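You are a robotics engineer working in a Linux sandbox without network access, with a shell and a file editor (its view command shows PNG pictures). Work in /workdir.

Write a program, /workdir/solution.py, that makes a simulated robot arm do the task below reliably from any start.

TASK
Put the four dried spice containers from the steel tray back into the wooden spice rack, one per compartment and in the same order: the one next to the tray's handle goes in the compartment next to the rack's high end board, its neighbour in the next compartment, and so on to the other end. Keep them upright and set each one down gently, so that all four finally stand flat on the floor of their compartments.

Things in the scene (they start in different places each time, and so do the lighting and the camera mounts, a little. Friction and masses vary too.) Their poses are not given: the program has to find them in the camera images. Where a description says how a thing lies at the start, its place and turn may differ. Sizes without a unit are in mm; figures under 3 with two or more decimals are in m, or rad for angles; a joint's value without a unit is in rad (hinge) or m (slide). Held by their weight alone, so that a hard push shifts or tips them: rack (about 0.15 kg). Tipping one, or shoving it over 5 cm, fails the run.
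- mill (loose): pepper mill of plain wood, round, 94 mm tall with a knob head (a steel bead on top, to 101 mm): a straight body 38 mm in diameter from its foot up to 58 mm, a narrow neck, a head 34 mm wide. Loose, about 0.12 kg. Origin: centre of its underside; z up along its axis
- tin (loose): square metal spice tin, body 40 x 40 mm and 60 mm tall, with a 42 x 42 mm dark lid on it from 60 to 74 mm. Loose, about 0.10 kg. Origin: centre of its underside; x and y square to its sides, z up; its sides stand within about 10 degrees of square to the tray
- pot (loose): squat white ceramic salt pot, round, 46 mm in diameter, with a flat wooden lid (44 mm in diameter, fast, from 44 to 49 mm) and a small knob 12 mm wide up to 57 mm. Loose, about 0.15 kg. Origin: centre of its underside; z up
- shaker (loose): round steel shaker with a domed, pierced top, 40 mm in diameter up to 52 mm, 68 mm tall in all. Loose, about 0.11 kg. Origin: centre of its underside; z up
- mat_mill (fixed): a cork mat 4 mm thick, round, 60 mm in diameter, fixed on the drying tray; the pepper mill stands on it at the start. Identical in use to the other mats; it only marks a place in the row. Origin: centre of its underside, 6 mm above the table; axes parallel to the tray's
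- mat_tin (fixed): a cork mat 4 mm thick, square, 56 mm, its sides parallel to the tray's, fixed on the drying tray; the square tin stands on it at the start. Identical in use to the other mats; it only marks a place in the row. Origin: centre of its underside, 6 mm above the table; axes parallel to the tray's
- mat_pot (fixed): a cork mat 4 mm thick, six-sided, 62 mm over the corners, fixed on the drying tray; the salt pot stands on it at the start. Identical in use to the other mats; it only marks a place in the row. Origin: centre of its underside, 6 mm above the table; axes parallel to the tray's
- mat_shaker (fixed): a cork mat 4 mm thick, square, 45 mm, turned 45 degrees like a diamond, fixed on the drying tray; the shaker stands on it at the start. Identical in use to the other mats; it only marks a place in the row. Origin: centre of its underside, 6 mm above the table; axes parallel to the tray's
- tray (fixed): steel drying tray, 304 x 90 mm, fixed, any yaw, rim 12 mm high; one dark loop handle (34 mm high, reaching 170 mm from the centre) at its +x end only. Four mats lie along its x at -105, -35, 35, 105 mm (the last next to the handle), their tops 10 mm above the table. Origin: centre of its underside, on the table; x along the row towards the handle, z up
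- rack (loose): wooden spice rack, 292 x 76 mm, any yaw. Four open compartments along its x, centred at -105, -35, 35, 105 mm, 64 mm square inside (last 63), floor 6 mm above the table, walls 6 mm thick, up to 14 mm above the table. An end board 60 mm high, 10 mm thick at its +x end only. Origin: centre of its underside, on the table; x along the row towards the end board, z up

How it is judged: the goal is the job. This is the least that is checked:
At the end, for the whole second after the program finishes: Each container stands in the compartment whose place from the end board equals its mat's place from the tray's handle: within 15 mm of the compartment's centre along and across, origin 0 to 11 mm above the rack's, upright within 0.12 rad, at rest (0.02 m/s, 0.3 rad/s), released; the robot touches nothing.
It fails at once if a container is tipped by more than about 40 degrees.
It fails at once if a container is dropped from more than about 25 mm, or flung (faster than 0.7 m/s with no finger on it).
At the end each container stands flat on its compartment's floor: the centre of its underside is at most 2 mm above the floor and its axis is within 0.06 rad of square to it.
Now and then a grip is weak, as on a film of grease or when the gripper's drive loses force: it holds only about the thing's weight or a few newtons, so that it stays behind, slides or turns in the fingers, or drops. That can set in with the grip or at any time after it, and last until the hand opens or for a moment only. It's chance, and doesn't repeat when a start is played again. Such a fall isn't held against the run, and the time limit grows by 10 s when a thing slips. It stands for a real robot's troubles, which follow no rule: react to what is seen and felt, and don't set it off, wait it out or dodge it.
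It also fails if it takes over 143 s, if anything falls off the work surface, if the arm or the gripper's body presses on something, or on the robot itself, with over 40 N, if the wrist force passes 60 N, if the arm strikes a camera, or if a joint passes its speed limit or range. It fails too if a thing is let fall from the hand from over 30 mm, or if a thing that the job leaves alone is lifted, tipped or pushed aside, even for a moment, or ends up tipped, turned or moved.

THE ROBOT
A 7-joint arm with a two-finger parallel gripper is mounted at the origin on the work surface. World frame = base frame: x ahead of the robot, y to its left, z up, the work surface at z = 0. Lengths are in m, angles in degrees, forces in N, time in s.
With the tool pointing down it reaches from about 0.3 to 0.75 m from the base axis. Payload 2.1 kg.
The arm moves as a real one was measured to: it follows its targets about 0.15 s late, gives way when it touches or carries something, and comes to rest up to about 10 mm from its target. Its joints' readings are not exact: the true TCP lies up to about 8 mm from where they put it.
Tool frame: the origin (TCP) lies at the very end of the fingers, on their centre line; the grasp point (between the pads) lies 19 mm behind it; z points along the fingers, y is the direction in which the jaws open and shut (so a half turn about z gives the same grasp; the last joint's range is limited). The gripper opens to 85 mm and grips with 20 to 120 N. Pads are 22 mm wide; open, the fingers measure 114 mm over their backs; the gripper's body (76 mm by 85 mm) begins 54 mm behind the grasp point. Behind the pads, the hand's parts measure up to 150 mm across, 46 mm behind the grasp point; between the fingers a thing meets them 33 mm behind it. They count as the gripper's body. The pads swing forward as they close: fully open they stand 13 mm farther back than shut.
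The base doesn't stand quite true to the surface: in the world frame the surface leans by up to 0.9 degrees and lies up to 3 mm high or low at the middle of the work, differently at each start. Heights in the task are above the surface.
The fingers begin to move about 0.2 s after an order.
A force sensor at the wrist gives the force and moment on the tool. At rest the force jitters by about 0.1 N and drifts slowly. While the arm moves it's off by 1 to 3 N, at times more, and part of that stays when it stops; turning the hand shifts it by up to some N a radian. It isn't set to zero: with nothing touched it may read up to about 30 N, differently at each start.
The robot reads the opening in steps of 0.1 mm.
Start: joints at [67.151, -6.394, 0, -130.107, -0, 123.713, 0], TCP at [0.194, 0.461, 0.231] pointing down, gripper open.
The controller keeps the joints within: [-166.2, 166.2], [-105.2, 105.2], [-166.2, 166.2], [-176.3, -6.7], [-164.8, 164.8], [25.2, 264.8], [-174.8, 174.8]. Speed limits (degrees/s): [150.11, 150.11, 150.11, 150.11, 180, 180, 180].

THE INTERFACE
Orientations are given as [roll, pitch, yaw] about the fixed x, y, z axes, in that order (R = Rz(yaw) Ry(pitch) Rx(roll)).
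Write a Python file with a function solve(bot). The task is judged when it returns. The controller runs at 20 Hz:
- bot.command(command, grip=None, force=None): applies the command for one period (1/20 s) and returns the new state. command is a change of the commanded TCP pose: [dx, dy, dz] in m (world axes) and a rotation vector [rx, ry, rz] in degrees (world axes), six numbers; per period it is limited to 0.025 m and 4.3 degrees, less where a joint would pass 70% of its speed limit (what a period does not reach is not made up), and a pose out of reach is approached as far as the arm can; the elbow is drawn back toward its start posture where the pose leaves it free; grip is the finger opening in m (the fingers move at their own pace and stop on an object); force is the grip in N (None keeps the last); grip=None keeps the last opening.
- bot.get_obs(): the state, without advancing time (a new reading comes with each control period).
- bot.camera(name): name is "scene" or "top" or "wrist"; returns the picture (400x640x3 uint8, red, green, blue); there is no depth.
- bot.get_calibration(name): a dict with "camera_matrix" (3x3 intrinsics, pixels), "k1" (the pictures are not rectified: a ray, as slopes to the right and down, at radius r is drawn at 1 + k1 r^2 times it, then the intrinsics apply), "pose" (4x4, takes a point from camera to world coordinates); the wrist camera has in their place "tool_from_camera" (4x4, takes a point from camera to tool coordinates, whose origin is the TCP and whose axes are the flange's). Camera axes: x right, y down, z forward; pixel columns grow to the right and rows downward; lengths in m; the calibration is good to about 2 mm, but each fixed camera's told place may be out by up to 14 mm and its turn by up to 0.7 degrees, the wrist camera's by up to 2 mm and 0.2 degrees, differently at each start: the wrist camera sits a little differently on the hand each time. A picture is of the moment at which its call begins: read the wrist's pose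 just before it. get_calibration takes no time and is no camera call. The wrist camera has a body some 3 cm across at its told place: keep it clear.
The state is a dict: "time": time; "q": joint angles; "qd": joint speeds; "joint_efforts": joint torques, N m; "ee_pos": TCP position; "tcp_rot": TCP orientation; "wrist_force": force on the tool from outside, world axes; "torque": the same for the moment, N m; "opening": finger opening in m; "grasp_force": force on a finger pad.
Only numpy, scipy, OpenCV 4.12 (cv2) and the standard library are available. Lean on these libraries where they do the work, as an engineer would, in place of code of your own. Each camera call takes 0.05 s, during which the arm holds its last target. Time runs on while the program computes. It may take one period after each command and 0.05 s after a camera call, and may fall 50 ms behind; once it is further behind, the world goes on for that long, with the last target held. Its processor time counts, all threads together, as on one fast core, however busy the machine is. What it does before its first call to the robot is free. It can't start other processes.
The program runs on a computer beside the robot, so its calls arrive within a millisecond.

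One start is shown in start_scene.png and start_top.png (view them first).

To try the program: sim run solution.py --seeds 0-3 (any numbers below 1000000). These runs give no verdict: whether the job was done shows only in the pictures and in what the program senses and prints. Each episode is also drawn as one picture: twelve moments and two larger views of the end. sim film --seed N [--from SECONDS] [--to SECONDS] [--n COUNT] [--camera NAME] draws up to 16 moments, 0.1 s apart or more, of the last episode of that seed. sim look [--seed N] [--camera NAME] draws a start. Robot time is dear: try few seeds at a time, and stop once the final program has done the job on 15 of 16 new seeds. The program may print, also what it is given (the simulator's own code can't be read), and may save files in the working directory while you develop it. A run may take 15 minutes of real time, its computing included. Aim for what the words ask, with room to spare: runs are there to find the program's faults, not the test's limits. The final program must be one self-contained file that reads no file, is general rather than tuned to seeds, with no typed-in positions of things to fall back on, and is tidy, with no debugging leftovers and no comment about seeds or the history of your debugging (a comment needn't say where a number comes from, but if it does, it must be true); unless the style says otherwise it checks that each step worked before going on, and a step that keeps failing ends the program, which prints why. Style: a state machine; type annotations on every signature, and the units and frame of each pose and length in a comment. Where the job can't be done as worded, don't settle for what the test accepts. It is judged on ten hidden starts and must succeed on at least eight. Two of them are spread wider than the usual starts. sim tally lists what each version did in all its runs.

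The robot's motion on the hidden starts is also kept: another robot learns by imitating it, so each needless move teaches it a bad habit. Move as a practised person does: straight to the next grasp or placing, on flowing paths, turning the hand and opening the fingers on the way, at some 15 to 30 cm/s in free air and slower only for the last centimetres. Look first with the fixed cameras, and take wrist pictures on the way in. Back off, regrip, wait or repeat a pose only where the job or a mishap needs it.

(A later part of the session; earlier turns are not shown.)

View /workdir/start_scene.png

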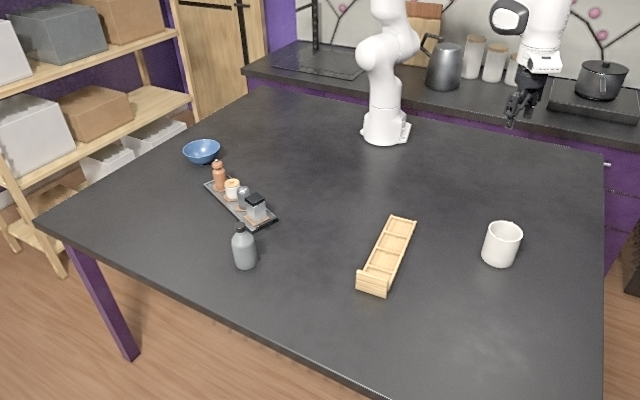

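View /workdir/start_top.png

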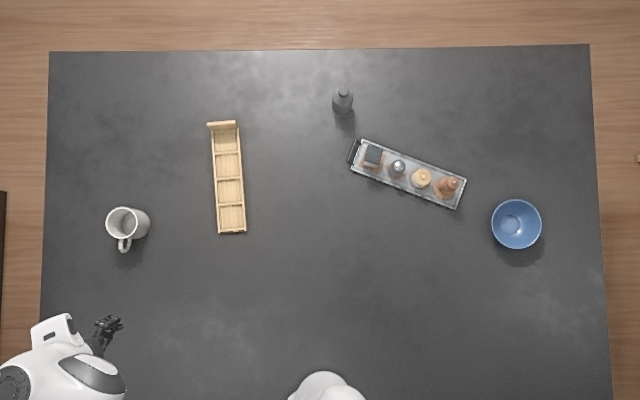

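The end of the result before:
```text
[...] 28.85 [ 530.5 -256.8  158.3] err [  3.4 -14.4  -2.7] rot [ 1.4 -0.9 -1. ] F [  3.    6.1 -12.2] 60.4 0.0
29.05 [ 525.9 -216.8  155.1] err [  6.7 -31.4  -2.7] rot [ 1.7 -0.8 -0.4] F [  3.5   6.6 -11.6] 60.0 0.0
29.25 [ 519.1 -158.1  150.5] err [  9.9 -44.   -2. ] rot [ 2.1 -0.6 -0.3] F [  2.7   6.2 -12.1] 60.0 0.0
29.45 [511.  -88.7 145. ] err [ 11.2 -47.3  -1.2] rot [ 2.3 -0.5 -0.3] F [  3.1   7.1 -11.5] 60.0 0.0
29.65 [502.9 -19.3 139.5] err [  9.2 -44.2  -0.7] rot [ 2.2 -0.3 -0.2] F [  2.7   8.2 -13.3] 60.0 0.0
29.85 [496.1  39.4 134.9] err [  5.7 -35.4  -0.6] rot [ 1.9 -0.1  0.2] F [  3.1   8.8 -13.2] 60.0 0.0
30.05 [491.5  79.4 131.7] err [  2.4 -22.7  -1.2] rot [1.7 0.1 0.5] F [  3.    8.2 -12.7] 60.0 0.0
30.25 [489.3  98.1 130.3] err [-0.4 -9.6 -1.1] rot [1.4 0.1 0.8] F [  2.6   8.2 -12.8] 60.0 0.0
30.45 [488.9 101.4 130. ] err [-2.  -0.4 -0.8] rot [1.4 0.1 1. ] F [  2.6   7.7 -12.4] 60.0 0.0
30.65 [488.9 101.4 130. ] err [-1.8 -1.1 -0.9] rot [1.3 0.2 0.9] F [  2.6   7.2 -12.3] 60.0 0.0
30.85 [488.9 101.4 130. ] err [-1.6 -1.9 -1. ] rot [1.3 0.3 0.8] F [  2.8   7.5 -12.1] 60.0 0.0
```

```bash
cd /workdir; cat > dyn.py <<'E'
import numpy as np,pickle,sys
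from scipy.spatial.transform import Rotation as Ro
np.set_printoptions(precision=3,suppress=True,linewidth=200)
DH=[(0,.333,0),(0,0,-90),(0,.316,90),(.0825,0,90),(-.0825,.384,-90),(0,0,90),(.088,0,90)]
def fk(q,L=.107):
    T=np.eye(4);ax=[];og=[]
    for (a,d,al),t in zip(DH,q):
        al=np.radians(al);ca,sa,c,s=np.cos(al),np.sin(al),np.cos(t),np.sin(t)
        T=T@np.array([[c,-s,0,a],[s*ca,c*ca,-sa,-d*sa],[s*sa,c*sa,ca,d*ca],[0,0,0,1]]);ax.append(T[:3,2]);og.append(T[:3,3])
    p=T[:3,3]+L*T[:3,2];ax=np.array(ax)
    return p,T[:3,:3],np.vstack([np.cross(ax,p-np.array(og)).T,ax.T])
cal,log,pics=pickle.load(open('data/p1.pkl','rb'))
for c,o in log[::100]:
    p,R,J=fk(np.radians(o['q']));print(R.T@(o['ee_pos']-p),Ro.from_matrix(R.T@Ro.from_euler('xyz',o['tcp_rot'],degrees=True).as_matrix()).as_rotvec(degrees=True),o['q'])
o=log[0][1];p,R,J=fk(np.radians(o['q']));L=.107+(R.T@(o['ee_pos']-p))[2];print(L)
for i,(c,o) in enumerate(log):
    q=np.radians(o['q']);q0=q.copy();Rd=Ro.from_euler('xyz',[180,0,c[3]],degrees=True).as_matrix()
    for k in range(4):
        p,R,J=fk(q,L);q=q+np.linalg.pinv(J)@np.r_[c[:3]-p,Ro.from_matrix(Rd@R.T).as_rotvec()]
    if i%5==0:print('%.2f'%o['time'],np.degrees(q-q0).round(2),o['qd'].round(1),o['q'][[0,2,4]].round(1))
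E
python3 dyn.py
```

```text
[-0.    -0.     0.173] [ 0. -0. -0.] [  67.151   -6.435   -0.    -130.159    0.001  123.707   -0.001]
[-0.    -0.     0.173] [ 0. -0.  0.] [  16.326   25.315   -7.284 -101.989    4.6    128.123    3.058]
[-0.    -0.     0.173] [ 0. -0.  0.] [ 10.769  40.729  -1.806 -88.526   1.84  128.255   4.23 ]
[-0.    -0.     0.173] [ 0. -0.  0.] [ -25.599   25.238  -12.249 -104.569    7.176  127.612   56.671]
[-0.    -0.     0.173] [ 0. -0.  0.] [ -34.41    32.978   -2.412 -105.579    2.322  137.296   59.77 ]
[ 0.    -0.     0.173] [0. 0. 0.] [ -35.406   16.568    8.351 -111.941   -2.581  126.932  -27.027]
0.2804000000000001
0.20 [-0.   -0.02 -0.   -0.02 -0.    0.02  0.  ] [ 0.   0.  -0.  -0.1  0.   0.   0. ] [67.2 -0.   0. ]
0.45 [-0.42 -0.34 -0.41 -0.46 -0.06  0.13  0.08] [-0.  -0.  -1.4 -0.2 -0.   0.  -0. ] [67.2 -0.  -0. ]
0.75 [-1.01 -1.5  -0.93 -1.57 -0.41  0.56  0.39] [-8.1  0.  -7.8 -2.6  0.   0.  -0. ] [66.  -1.5  0. ]
1.00 [-2.51 -2.3  -2.3  -2.49 -1.09  1.23  0.8 ] [-15.5  -4.1 -13.4  -5.9  -2.    0.    0. ] [63.5 -3.7 -0.1]
1.30 [-2.02 -0.71 -1.79 -1.08 -0.83  1.93  1.07] [-22.9  -0.1 -18.1  -1.1  -1.8   0.7  -3.7] [57.2 -8.9 -1.1]
1.55 [-3.33  3.37 -3.32  2.8  -0.08  1.43  1.06] [-26.5   4.3 -20.    2.8  -1.2   6.8   0. ] [ 52.1 -12.7  -1.3]
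1.85 [-1.45  5.41 -1.61  5.29  2.59 -0.35  0.64] [-23.2  26.9 -12.6  26.6   3.1   0.2   0. ] [ 43.8 -18.3  -1.3]
2.10 [-2.5   6.82 -1.89  7.74  4.06 -2.15  0.58] [-23.1  29.   -7.6  31.8  11.9   0.2   0. ] [ 39.2 -20.1   0.9]
2.40 [-1.13  3.96 -0.21  5.48  2.51 -3.63  1.39] [-15.1  23.8  -0.2  27.3   9.6  -6.4   0. ] [ 32.5 -21.1   4.5]
2.65 [-1.05  2.6  -0.07  3.96  2.07 -3.04  0.97] [-10.6  10.8   3.4  15.8   2.   -5.9   4.4] [ 30.1 -20.8   5.8]
2.95 [-0.31  0.92  0.18  1.71  1.18 -1.96  0.64] [-5.9  1.3  7.   2.5 -0.  -1.4  2.5] [ 27.3 -19.    5.9]
3.20 [-0.26  0.75  0.02  1.45  0.67 -1.77  0.55] [-5.6 -0.1  6.   0.5 -0.1 -0.1  0.9] [ 26.1 -17.5   5.9]
3.50 [-0.03  0.6  -0.11  1.31  0.02 -1.72  0.79] [-5.1 -0.   5.4  0.4  0.  -0.1  0.6] [ 24.4 -15.7   5.9]
3.80 [ 0.11  0.51 -0.22  1.19 -0.48 -1.66  0.93] [-4.3  0.   4.6  0.3  0.   0.1  0.5] [ 23.1 -14.3   5.9]
4.05 [ 0.1   1.54 -0.13 -0.03 -0.3   0.73  0.77] [-4.8  2.4  5.3 -0.3 -0.8  0.   0.7] [ 22.1 -13.2   5.7]
4.30 [ 0.09  2.14 -0.01 -0.96  0.08  4.17  0.52] [-5.  14.   5.7 -6.7  0.  16.4  0. ] [ 20.8 -11.9   5.7]
4.55 [ 0.19 -0.03 -0.19 -0.41 -0.16  1.8   0.67] [-3.7  6.7  4.4 -0.4  0.   8.2 -0.1] [ 19.7 -10.5   5.7]
4.80 [ 0.32 -0.4  -0.3  -0.45 -0.44  1.17  0.85] [-3.1 -0.   3.2  0.  -1.3  0.5  0.8] [18.9 -9.7  5.6]
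5.05 [ 0.32 -0.44 -0.3  -0.45 -0.47  1.11  0.86] [-2.8 -0.   3.2  0.  -1.6  0.2  1.1] [18.2 -8.8  5.2]
5.35 [ 0.    1.34 -0.26  2.56 -0.28 -0.26  0.65] [-2.9  0.1  2.7  2.8 -1.2 -0.1  0.5] [17.4 -8.1  4.8]
5.60 [-0.62  5.95 -0.14  9.51  0.01 -4.68  0.31] [-5.8 15.4  3.2 29.  -0.  -4.2  0.1] [16.3 -7.3  4.6]
5.85 [-0.3   3.76 -0.12  6.29 -0.18 -4.2   0.35] [ -4.8  21.1   2.7  32.7  -0.3 -13.1  -0.1] [14.9 -6.6  4.6]
6.10 [ 0.06  0.92 -0.21  2.02 -0.29 -2.21  0.53] [-1.8  2.4  2.3  4.6 -1.3 -3.6  0. ] [14.1 -5.9  4.3]
6.35 [ 0.11  0.82 -0.26  1.62 -0.28 -1.74  0.7 ] [-1.7  0.   1.9  0.3 -1.2 -0.4  0. ] [13.7 -5.4  4. ]
6.65 [ 0.14  1.08 -0.26  1.42 -0.26 -1.26  0.77] [-1.2 -0.   1.4  0.1 -0.9  0.1  0.5] [13.3 -4.9  3.7]
6.90 [ 0.14  1.81 -0.22  0.65 -0.16  0.96  0.71] [-1.4  6.6  1.7 -0.  -0.7  0.   0.3] [13.  -4.5  3.5]
7.15 [ 0.2   0.9  -0.23  0.24 -0.14  1.83  0.7 ] [-1.2  7.2  1.4 -0.1 -0.6  6.2  0.4] [12.6 -4.1  3.4]
7.40 [ 0.2   0.21 -0.26  0.21 -0.17  1.11  0.7 ] [-0.9  0.   1.1  0.5 -0.7  0.8  0.5] [12.4 -3.8  3.2]
7.65 [ 0.21  0.21 -0.26  0.2  -0.17  1.05  0.7 ] [-0.9  0.1  1.  -0.1 -0.8  0.   0.4] [12.1 -3.5  3. ]
7.95 [ 0.2   0.36 -0.26  0.14 -0.17  1.26  0.7 ] [-0.6  0.1  0.7  0.  -0.5 -0.   0.3] [11.9 -3.3  2.8]
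8.20 [ 0.18  1.62 -0.21 -0.17 -0.1   2.93  0.65] [-0.8  4.6  1.1 -1.  -0.4  4.8  0.2] [11.7 -3.   2.7]
8.45 [ 0.18  1.15 -0.21  0.04 -0.07  2.46  0.64] [-0.7  9.9  0.8 -0.1 -0.3  9.7  0.2] [11.6 -2.8  2.6]
8.70 [ 0.18  0.09 -0.24  0.03 -0.08  1.26  0.64] [-0.4 -0.3  0.6  0.1 -0.4  0.7  0.2] [11.4 -2.6  2.5]
8.95 [ 0.19  0.09 -0.24  0.01 -0.09  1.15  0.64] [-0.3  0.   0.6  0.  -0.5  0.1  0.1] [11.3 -2.5  2.4]
9.25 [ 0.19  0.08 -0.24  0.01 -0.09  1.14  0.64] [-0.2  0.   0.3  0.  -0.3  0.   0.2] [11.2 -2.3  2.3]
9.50 [ 0.19  0.08 -0.24  0.01 -0.09  1.13  0.64] [-0.4  0.   0.5  0.  -0.4 -0.1  0.2] [11.1 -2.2  2.2]
9.75 [ 0.17  0.09 -0.24 -0.07 -0.08  1.12  0.63] [-0.3 -0.   0.2 -0.1  0.1 -0.4  0.1] [11.  -2.1  2.1]
10.00 [ 0.2   0.09 -0.24 -0.08 -0.1   1.12  0.65] [-0.4 -0.   0.5 -0.  -0.3  0.1  0.2] [10.9 -2.   2. ]
10.25 [ 0.19  0.08 -0.24 -0.07 -0.1   1.12  0.65] [-0.3  0.1  0.1 -0.1 -0.2 -0.1  0.2] [10.9 -2.   2. ]
10.50 [ 0.19  0.08 -0.24 -0.07 -0.1   1.12  0.65] [-0.3  0.   0.2 -0.1 -0.3 -0.   0.2] [10.8 -1.9  1.9]
10.85 [ 0.19  0.   -0.25 -0.07 -0.11  1.04  0.65] [-0.1 -0.   0.1 -0.   0.   0.   0.1] [10.8 -1.8  1.8]
11.10 [ 0.22 -2.01 -0.29 -0.08 -0.17 -1.19  0.69] [ 0.  -1.   0.   3.6 -0.3  0.   0.2] [10.7 -1.8  1.8]
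11.35 [ 0.24 -3.32 -0.34  0.15 -0.28 -4.51  0.74] [ -0.2 -16.5   0.1   4.4  -0.3 -17.8   0.2] [10.7 -1.8  1.7]
11.60 [ 0.23 -1.12 -0.32  0.57 -0.34 -2.86  0.78] [ -0.3 -12.3   0.2   2.6  -0.3 -15.7   0.3] [10.7 -1.8  1.6]
11.85 [ 0.22 -0.06 -0.29  0.44 -0.33 -1.35  0.79] [-0.1 -0.   0.2 -0.3 -0.4 -2.1  0. ] [10.6 -1.7  1.6]
12.10 [ 0.21 -0.06 -0.29  0.45 -0.31 -1.21  0.78] [-0.1 -0.   0.2  0.  -0.1 -0.   0. ] [10.6 -1.7  1.5]
12.40 [ 0.2  -0.1  -0.3   0.4  -0.3  -1.19  0.81] [-0.  -0.1  0.1  0.   0.1 -0.1 -0. ] [10.6 -1.6  1.5]
12.65 [-0.08 -1.15 -0.73 -1.32 -0.06 -0.51  1.75] [-2.3 -0.1  0.1 -0.4 -0.1 -0.   3.5] [10.4 -1.6  1.5]
12.95 [-0.27 -3.72 -1.37 -5.03  0.35  1.46  3.71] [-7.  -6.  -2.2 -9.3  0.   0.   8.5] [ 8.6 -1.9  1.5]
13.20 [-1.16 -5.35 -2.32 -8.04  1.53  4.03  6.11] [-10.4 -16.3 -12.2 -24.5   0.    3.   23.5] [ 6.9 -3.8  1.5]
13.50 [-0.87 -4.16 -2.15 -6.22  2.15  3.89  7.07] [-13.  -14.9  -9.3 -23.    5.3   8.2  21. ] [ 2.7 -7.9  2.2]
13.75 [-2.02 -2.96 -3.18 -4.39  2.71  3.06  7.95] [-19.7  -9.9 -19.5 -17.2   4.4   6.5  32.7] [ -0.5 -11.6   3.1]
14.05 [-0.9  -0.84 -1.91 -1.23  2.46  1.74  7.14] [-16.1  -1.2  -6.7  -2.1   6.2   0.8  24. ] [ -7.1 -16.3   4.8]
14.30 [-1.9   1.21 -1.97  1.46  2.96  0.58  5.8 ] [-20.6  -0.   -9.7   0.2   4.7   0.5  26.1] [-10.9 -18.5   5.9]
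14.60 [-0.66  2.1  -0.53  2.63  2.   -0.36  3.84] [-9.1  5.4  0.3  6.5  3.4 -0.  15.7] [-16.5 -19.6   7.4]
14.85 [-0.78  1.4  -0.13  2.12  1.79 -0.76  1.69] [-7.8  4.6  0.4  5.7 -0.   0.   9.6] [-18.2 -19.6   7.6]
15.15 [-0.3   0.75  0.13  1.35  0.96 -0.7   0.66] [-3.6 -0.   5.4  0.7 -0.   0.   3.3] [-20.3 -18.2   7.6]
15.40 [-0.21  0.62 -0.07  1.2   0.38 -0.64  0.56] [-5.7 -0.   5.8  0.5  0.  -0.   0.8] [-21.4 -16.8   7.6]
15.75 [ 0.1   0.52 -0.27  0.97 -0.38 -0.45  0.83] [-2.5 -0.   2.8  0.2 -0.5  0.   0.4] [-23.2 -15.    7.6]
16.00 [-0.01  1.87 -0.08 -0.    0.03  2.16  0.53] [-5.4  4.3  5.9 -0.2 -1.   0.1  0.8] [-24.2 -13.8   7.2]
16.25 [ 0.02  1.83 -0.02 -0.29  0.2   3.54  0.41] [-5.3 14.   6.4 -3.6 -0.  16.1  0. ] [-25.6 -12.2   7.2]
16.50 [ 0.19 -0.2  -0.29 -0.14 -0.2   1.43  0.64] [-3.9  2.6  4.3  0.  -1.5  4.3  0.8] [-26.7 -10.9   7.1]
16.75 [ 0.23 -0.32 -0.3  -0.2  -0.26  1.14  0.69] [-3.3 -0.   3.6  0.  -2.2  0.4  1.5] [-27.6 -10.    6.6]
17.15 [ 0.23 -0.32 -0.3  -0.3  -0.27  1.23  0.68] [-1.3 -0.   1.3  0.2 -0.6  0.1  0.3] [-28.7  -8.7   5.9]
17.40 [ 0.2   0.1  -0.27 -0.4  -0.21  1.79  0.65] [-2.7  0.   3.1  0.  -1.6  0.   1.1] [-29.2  -8.2   5.6]
17.65 [ 0.2   0.47 -0.26 -0.27 -0.2   2.09  0.65] [-2.7  0.9  2.9 -1.3 -1.4  2.3  0.9] [-29.9  -7.4   5.2]
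17.90 [ 0.19  0.47 -0.26 -0.18 -0.2   2.02  0.65] [-2.3  2.   2.5 -0.4 -1.3  2.3  0.9] [-30.5  -6.8   4.9]
18.15 [ 0.19  0.46 -0.26 -0.2  -0.19  2.03  0.64] [-2.   1.7  2.3 -0.3 -1.1  2.1  0.8] [-31.   -6.2   4.6]
18.40 [ 0.19  0.48 -0.26 -0.19 -0.18  2.04  0.64] [-1.9  1.9  2.  -0.2 -1.   2.2  0.6] [-31.5  -5.6   4.3]
18.65 [ 0.18  0.49 -0.26 -0.18 -0.17  2.04  0.63] [-1.7  1.9  1.8 -0.1 -1.   2.1  0.5] [-31.9  -5.1   4. ]
18.90 [ 0.18  0.49 -0.26 -0.17 -0.16  2.05  0.62] [-1.4  1.9  1.7 -0.1 -0.9  2.1  0.7] [-32.3  -4.7   3.8]
19.15 [ 0.18  0.5  -0.26 -0.17 -0.15  2.05  0.61] [-1.3  1.9  1.3 -0.1 -0.9  2.1  0.5] [-32.7  -4.3   3.6]
19.40 [ 0.18  0.51 -0.25 -0.16 -0.14  2.05  0.6 ] [-1.1  2.   1.3 -0.1 -0.7  2.   0.5] [-33.   -4.    3.4]
19.65 [ 0.17  0.52 -0.25 -0.15 -0.13  2.06  0.59] [-1.1  2.   1.2 -0.1 -0.6  2.1  0.5] [-33.2  -3.7   3.2]
19.90 [ 0.16  0.65 -0.22 -0.13 -0.09  2.11  0.58] [-0.9 -0.   0.9  0.1 -0.4 -0.1  0.3] [-33.5  -3.5   3.1]
20.15 [ 0.16  1.17 -0.21 -0.09 -0.07  2.57  0.58] [-0.8 -0.1  1.  -0.1 -0.6  0.2  0.3] [-33.7  -3.2   2.9]
20.45 [ 0.17  1.28 -0.21 -0.07 -0.08  2.64  0.59] [-0.6  0.1  0.6  0.  -0.5 -0.1  0.3] [-33.9  -3.    2.8]
20.70 [ 0.17  1.27 -0.2  -0.07 -0.07  2.64  0.58] [-0.6  0.1  0.6  0.  -0.5 -0.1  0.3] [-34.   -2.9   2.6]
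20.95 [ 0.16  0.45 -0.25  0.04 -0.11  1.78  0.57] [-0.3  4.2  0.6 -0.  -0.3  4.2  0.4] [-34.2  -2.7   2.5]
21.20 [ 0.16  0.21 -0.25  0.03 -0.11  1.4   0.57] [-0.5  0.1  0.4 -0.1 -0.4  0.3  0.2] [-34.3  -2.5   2.4]
21.45 [ 0.16  0.21 -0.26  0.03 -0.11  1.38  0.58] [-0.4 -0.   0.5 -0.  -0.4  0.1  0.2] [-34.4  -2.4   2.3]
21.70 [ 0.16  0.2  -0.26  0.03 -0.11  1.38  0.57] [-0.5  0.1  0.4  0.  -0.4  0.   0.3] [-34.5  -2.3   2.2]
22.00 [ 0.18 -0.55 -0.29 -0.01 -0.16  0.67  0.6 ] [-0.2  0.   0.3  0.3 -0.4 -0.   0.3] [-34.6  -2.2   2.1]
22.25 [ 0.26 -4.   -0.42 -0.37 -0.36 -3.78  0.72] [  0.  -11.1   0.1   2.4  -0.5  -2.8   0.4] [-34.6  -2.2   2. ]
22.50 [ 0.27 -3.4  -0.42  0.26 -0.55 -4.87  0.85] [ -0.3 -24.7   0.    3.7  -0.8 -27.4   0.4] [-34.7  -2.1   1.9]
22.75 [ 0.21 -0.31 -0.33  0.53 -0.56 -1.94  0.87] [ -0.5  -8.7   0.3   0.8  -0.6 -11.    0.3] [-34.8  -2.1   1.7]
23.00 [ 0.19  0.15 -0.31  0.52 -0.52 -1.08  0.86] [-0.3 -0.   0.5  0.  -0.2 -0.5  0.2] [-34.9  -2.    1.6]
23.25 [ 0.19  0.15 -0.3   0.52 -0.51 -1.06  0.86] [-0.2 -0.   0.2  0.1 -0.1 -0.  -0.1] [-34.9  -1.9   1.5]
23.55 [ 0.15  0.08 -0.18  0.41 -0.56 -1.02  0.21] [-0.2 -0.1  0.3  0.  -0.4 -0.   0. ] [-35.   -1.9   1.5]
23.80 [-0.36 -0.53  0.71 -0.49 -0.74 -0.66 -4.69] [ -0.5  -0.    3.6  -0.5  -2.7  -0.  -10.8] [-35.1  -1.4   1.1]
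24.05 [ -0.9   -1.77   1.69  -2.05  -1.11   0.01 -10.17] [ -1.8  -0.1   7.8  -2.3  -3.2  -0.  -41. ] [-35.4   0.    0.4]
24.30 [ -1.26  -2.61   2.31  -3.19  -1.35   0.82 -13.92] [ -2.3  -5.9  11.   -8.   -4.    0.  -63.1] [-35.9   2.4  -0.6]
24.55 [ -1.33  -2.39   2.32  -3.23  -1.32   1.57 -14.72] [ -1.8  -6.7  10.9  -9.3  -3.4  -0.  -71.5] [-36.4   5.3  -1.5]
24.80 [ -1.11  -2.03   1.77  -2.86  -1.13   2.11 -12.22] [ -0.3  -4.9   7.8  -6.9  -2.1  -0.  -63. ] [-36.7   7.7  -2.2]
25.05 [-0.71 -1.63  0.93 -2.3  -0.9   2.15 -7.39] [ -0.   -2.9   3.9  -4.5  -0.5   1.6 -41. ] [-36.7   9.2  -2.5]
25.30 [-0.24 -1.3   0.2  -1.75 -0.76  1.91 -2.55] [  0.   -1.    0.3  -1.6   0.    0.8 -15.6] [-36.7   9.6  -2.6]
25.55 [-0.03 -1.2  -0.02 -1.59 -0.68  1.79 -0.76] [-0.   0.   0.1 -0.1 -0.   0.2 -2.4] [-36.7   9.7  -2.6]
25.80 [-0.04 -1.21 -0.06 -1.58 -0.64  1.77 -0.53] [ 1.7  0.  -1.6  0.1  0.   0.  -0.5] [-36.6   9.6  -2.6]
26.10 [-0.17 -1.22  0.07 -1.58 -0.44  1.76 -1.28] [ 2.3  0.  -2.3  0.   0.   0.1 -1.7] [-35.9   8.9  -2.6]
26.35 [-0.68 -1.2   0.58 -1.58 -0.45  1.76 -5.46] [  0.9  -0.   -0.9   0.1   0.    0.1 -19. ] [-35.4   8.4  -2.6]
26.60 [ -1.32  -1.17   1.25  -1.58  -0.67   1.74 -11.07] [ -0.1   0.1   0.1  -0.    0.1  -0.1 -48.3] [-35.4   8.4  -2.6]
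26.85 [ -1.79  -1.15   1.75  -1.58  -0.84   1.73 -15.22] [  0.   -0.    0.    0.    0.    0.  -73.1] [-35.4   8.4  -2.6]
27.10 [ -1.9   -1.12   1.81  -1.58  -0.98   1.73 -16.11] [ -3.3  -0.    3.7  -0.    0.1  -0.1 -81.7] [-35.7   8.7  -2.6]
27.35 [ -1.51  -1.09   1.42  -1.54  -1.16   1.71 -13.16] [ -3.8   0.1   3.8  -0.2  -0.6   0.  -71.4] [-36.7   9.7  -2.6]
27.60 [-0.89 -1.1   0.77 -1.5  -1.02  1.72 -7.84] [ -0.6   0.1   0.7  -0.1  -0.1  -0.  -45.5] [-37.3  10.3  -2.8]
27.85 [-0.31 -1.13  0.15 -1.5  -0.81  1.72 -2.7 ] [ -0.1   0.    0.    0.1   0.    0.  -16.6] [-37.3  10.3  -2.8]
28.10 [-0.09 -1.14 -0.07 -1.5  -0.73  1.73 -0.82] [-0.  -0.   0.  -0.   0.  -0.  -2.5] [-37.3  10.3  -2.8]
28.35 [-0.04 -1.14 -0.08 -1.49 -0.7   1.73 -0.52] [ 0.9 -0.  -1.4 -0.1  0.1 -0.  -0.8] [-37.2  10.3  -2.8]
28.65 [ 0.05 -1.43  0.07 -1.93 -0.47  1.9  -0.39] [ 2.9  0.  -2.5 -0.  -0.1  0.1 -0. ] [-36.6   9.6  -2.8]
28.90 [ 0.76 -3.14  0.67 -4.51 -0.15  3.01  0.77] [ 7.4 -4.7 -0.1 -8.9 -0.   2.7  0.1] [-35.5   9.2  -2.8]
29.15 [ 1.71 -4.89  1.47 -6.99  0.49  4.18  2.77] [ 17.3 -14.1   2.8 -23.2   0.1   7.6  11.1] [-32.3   9.3  -2.8]
29.40 [ 2.33 -4.96  2.13 -7.03  0.88  4.44  3.72] [ 21.8 -18.   11.2 -29.1   2.2  10.7  21. ] [-27.4  11.3  -2.4]
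29.65 [ 2.5  -3.39  2.33 -4.8   0.87  3.72  4.13] [ 25.  -13.   13.5 -22.    2.2  10.   25.8] [-21.5  14.5  -1.8]
29.90 [ 1.94 -1.58  1.8  -2.34  0.57  2.68  3.61] [23.  -3.8  9.9 -8.9  0.1  6.6 24.1] [-15.4  17.6  -1.5]
30.15 [ 0.96 -0.79  0.86 -1.17  0.24  1.96  2.32] [16.3  0.   2.1 -1.4 -0.   2.3 14.2] [-10.4  19.2  -1.5]
30.40 [ 0.11 -0.59  0.07 -0.95  0.18  1.76  1.04] [ 5.1  0.  -0.1 -0.  -0.   0.3  4. ] [-7.7 19.2 -1.5]
30.65 [ 0.04 -0.6   0.02 -0.95  0.26  1.72  0.76] [ 5.   0.  -6.4 -0.   0.   0.1  0.1] [-6.5 18.2 -1.5]
30.90 [ 0.06 -0.62  0.06 -0.95  0.37  1.7   0.68] [ 6.  -0.1 -5.6  0.  -0.1  0.1  0. ] [-5.1 16.7 -1.5]
```

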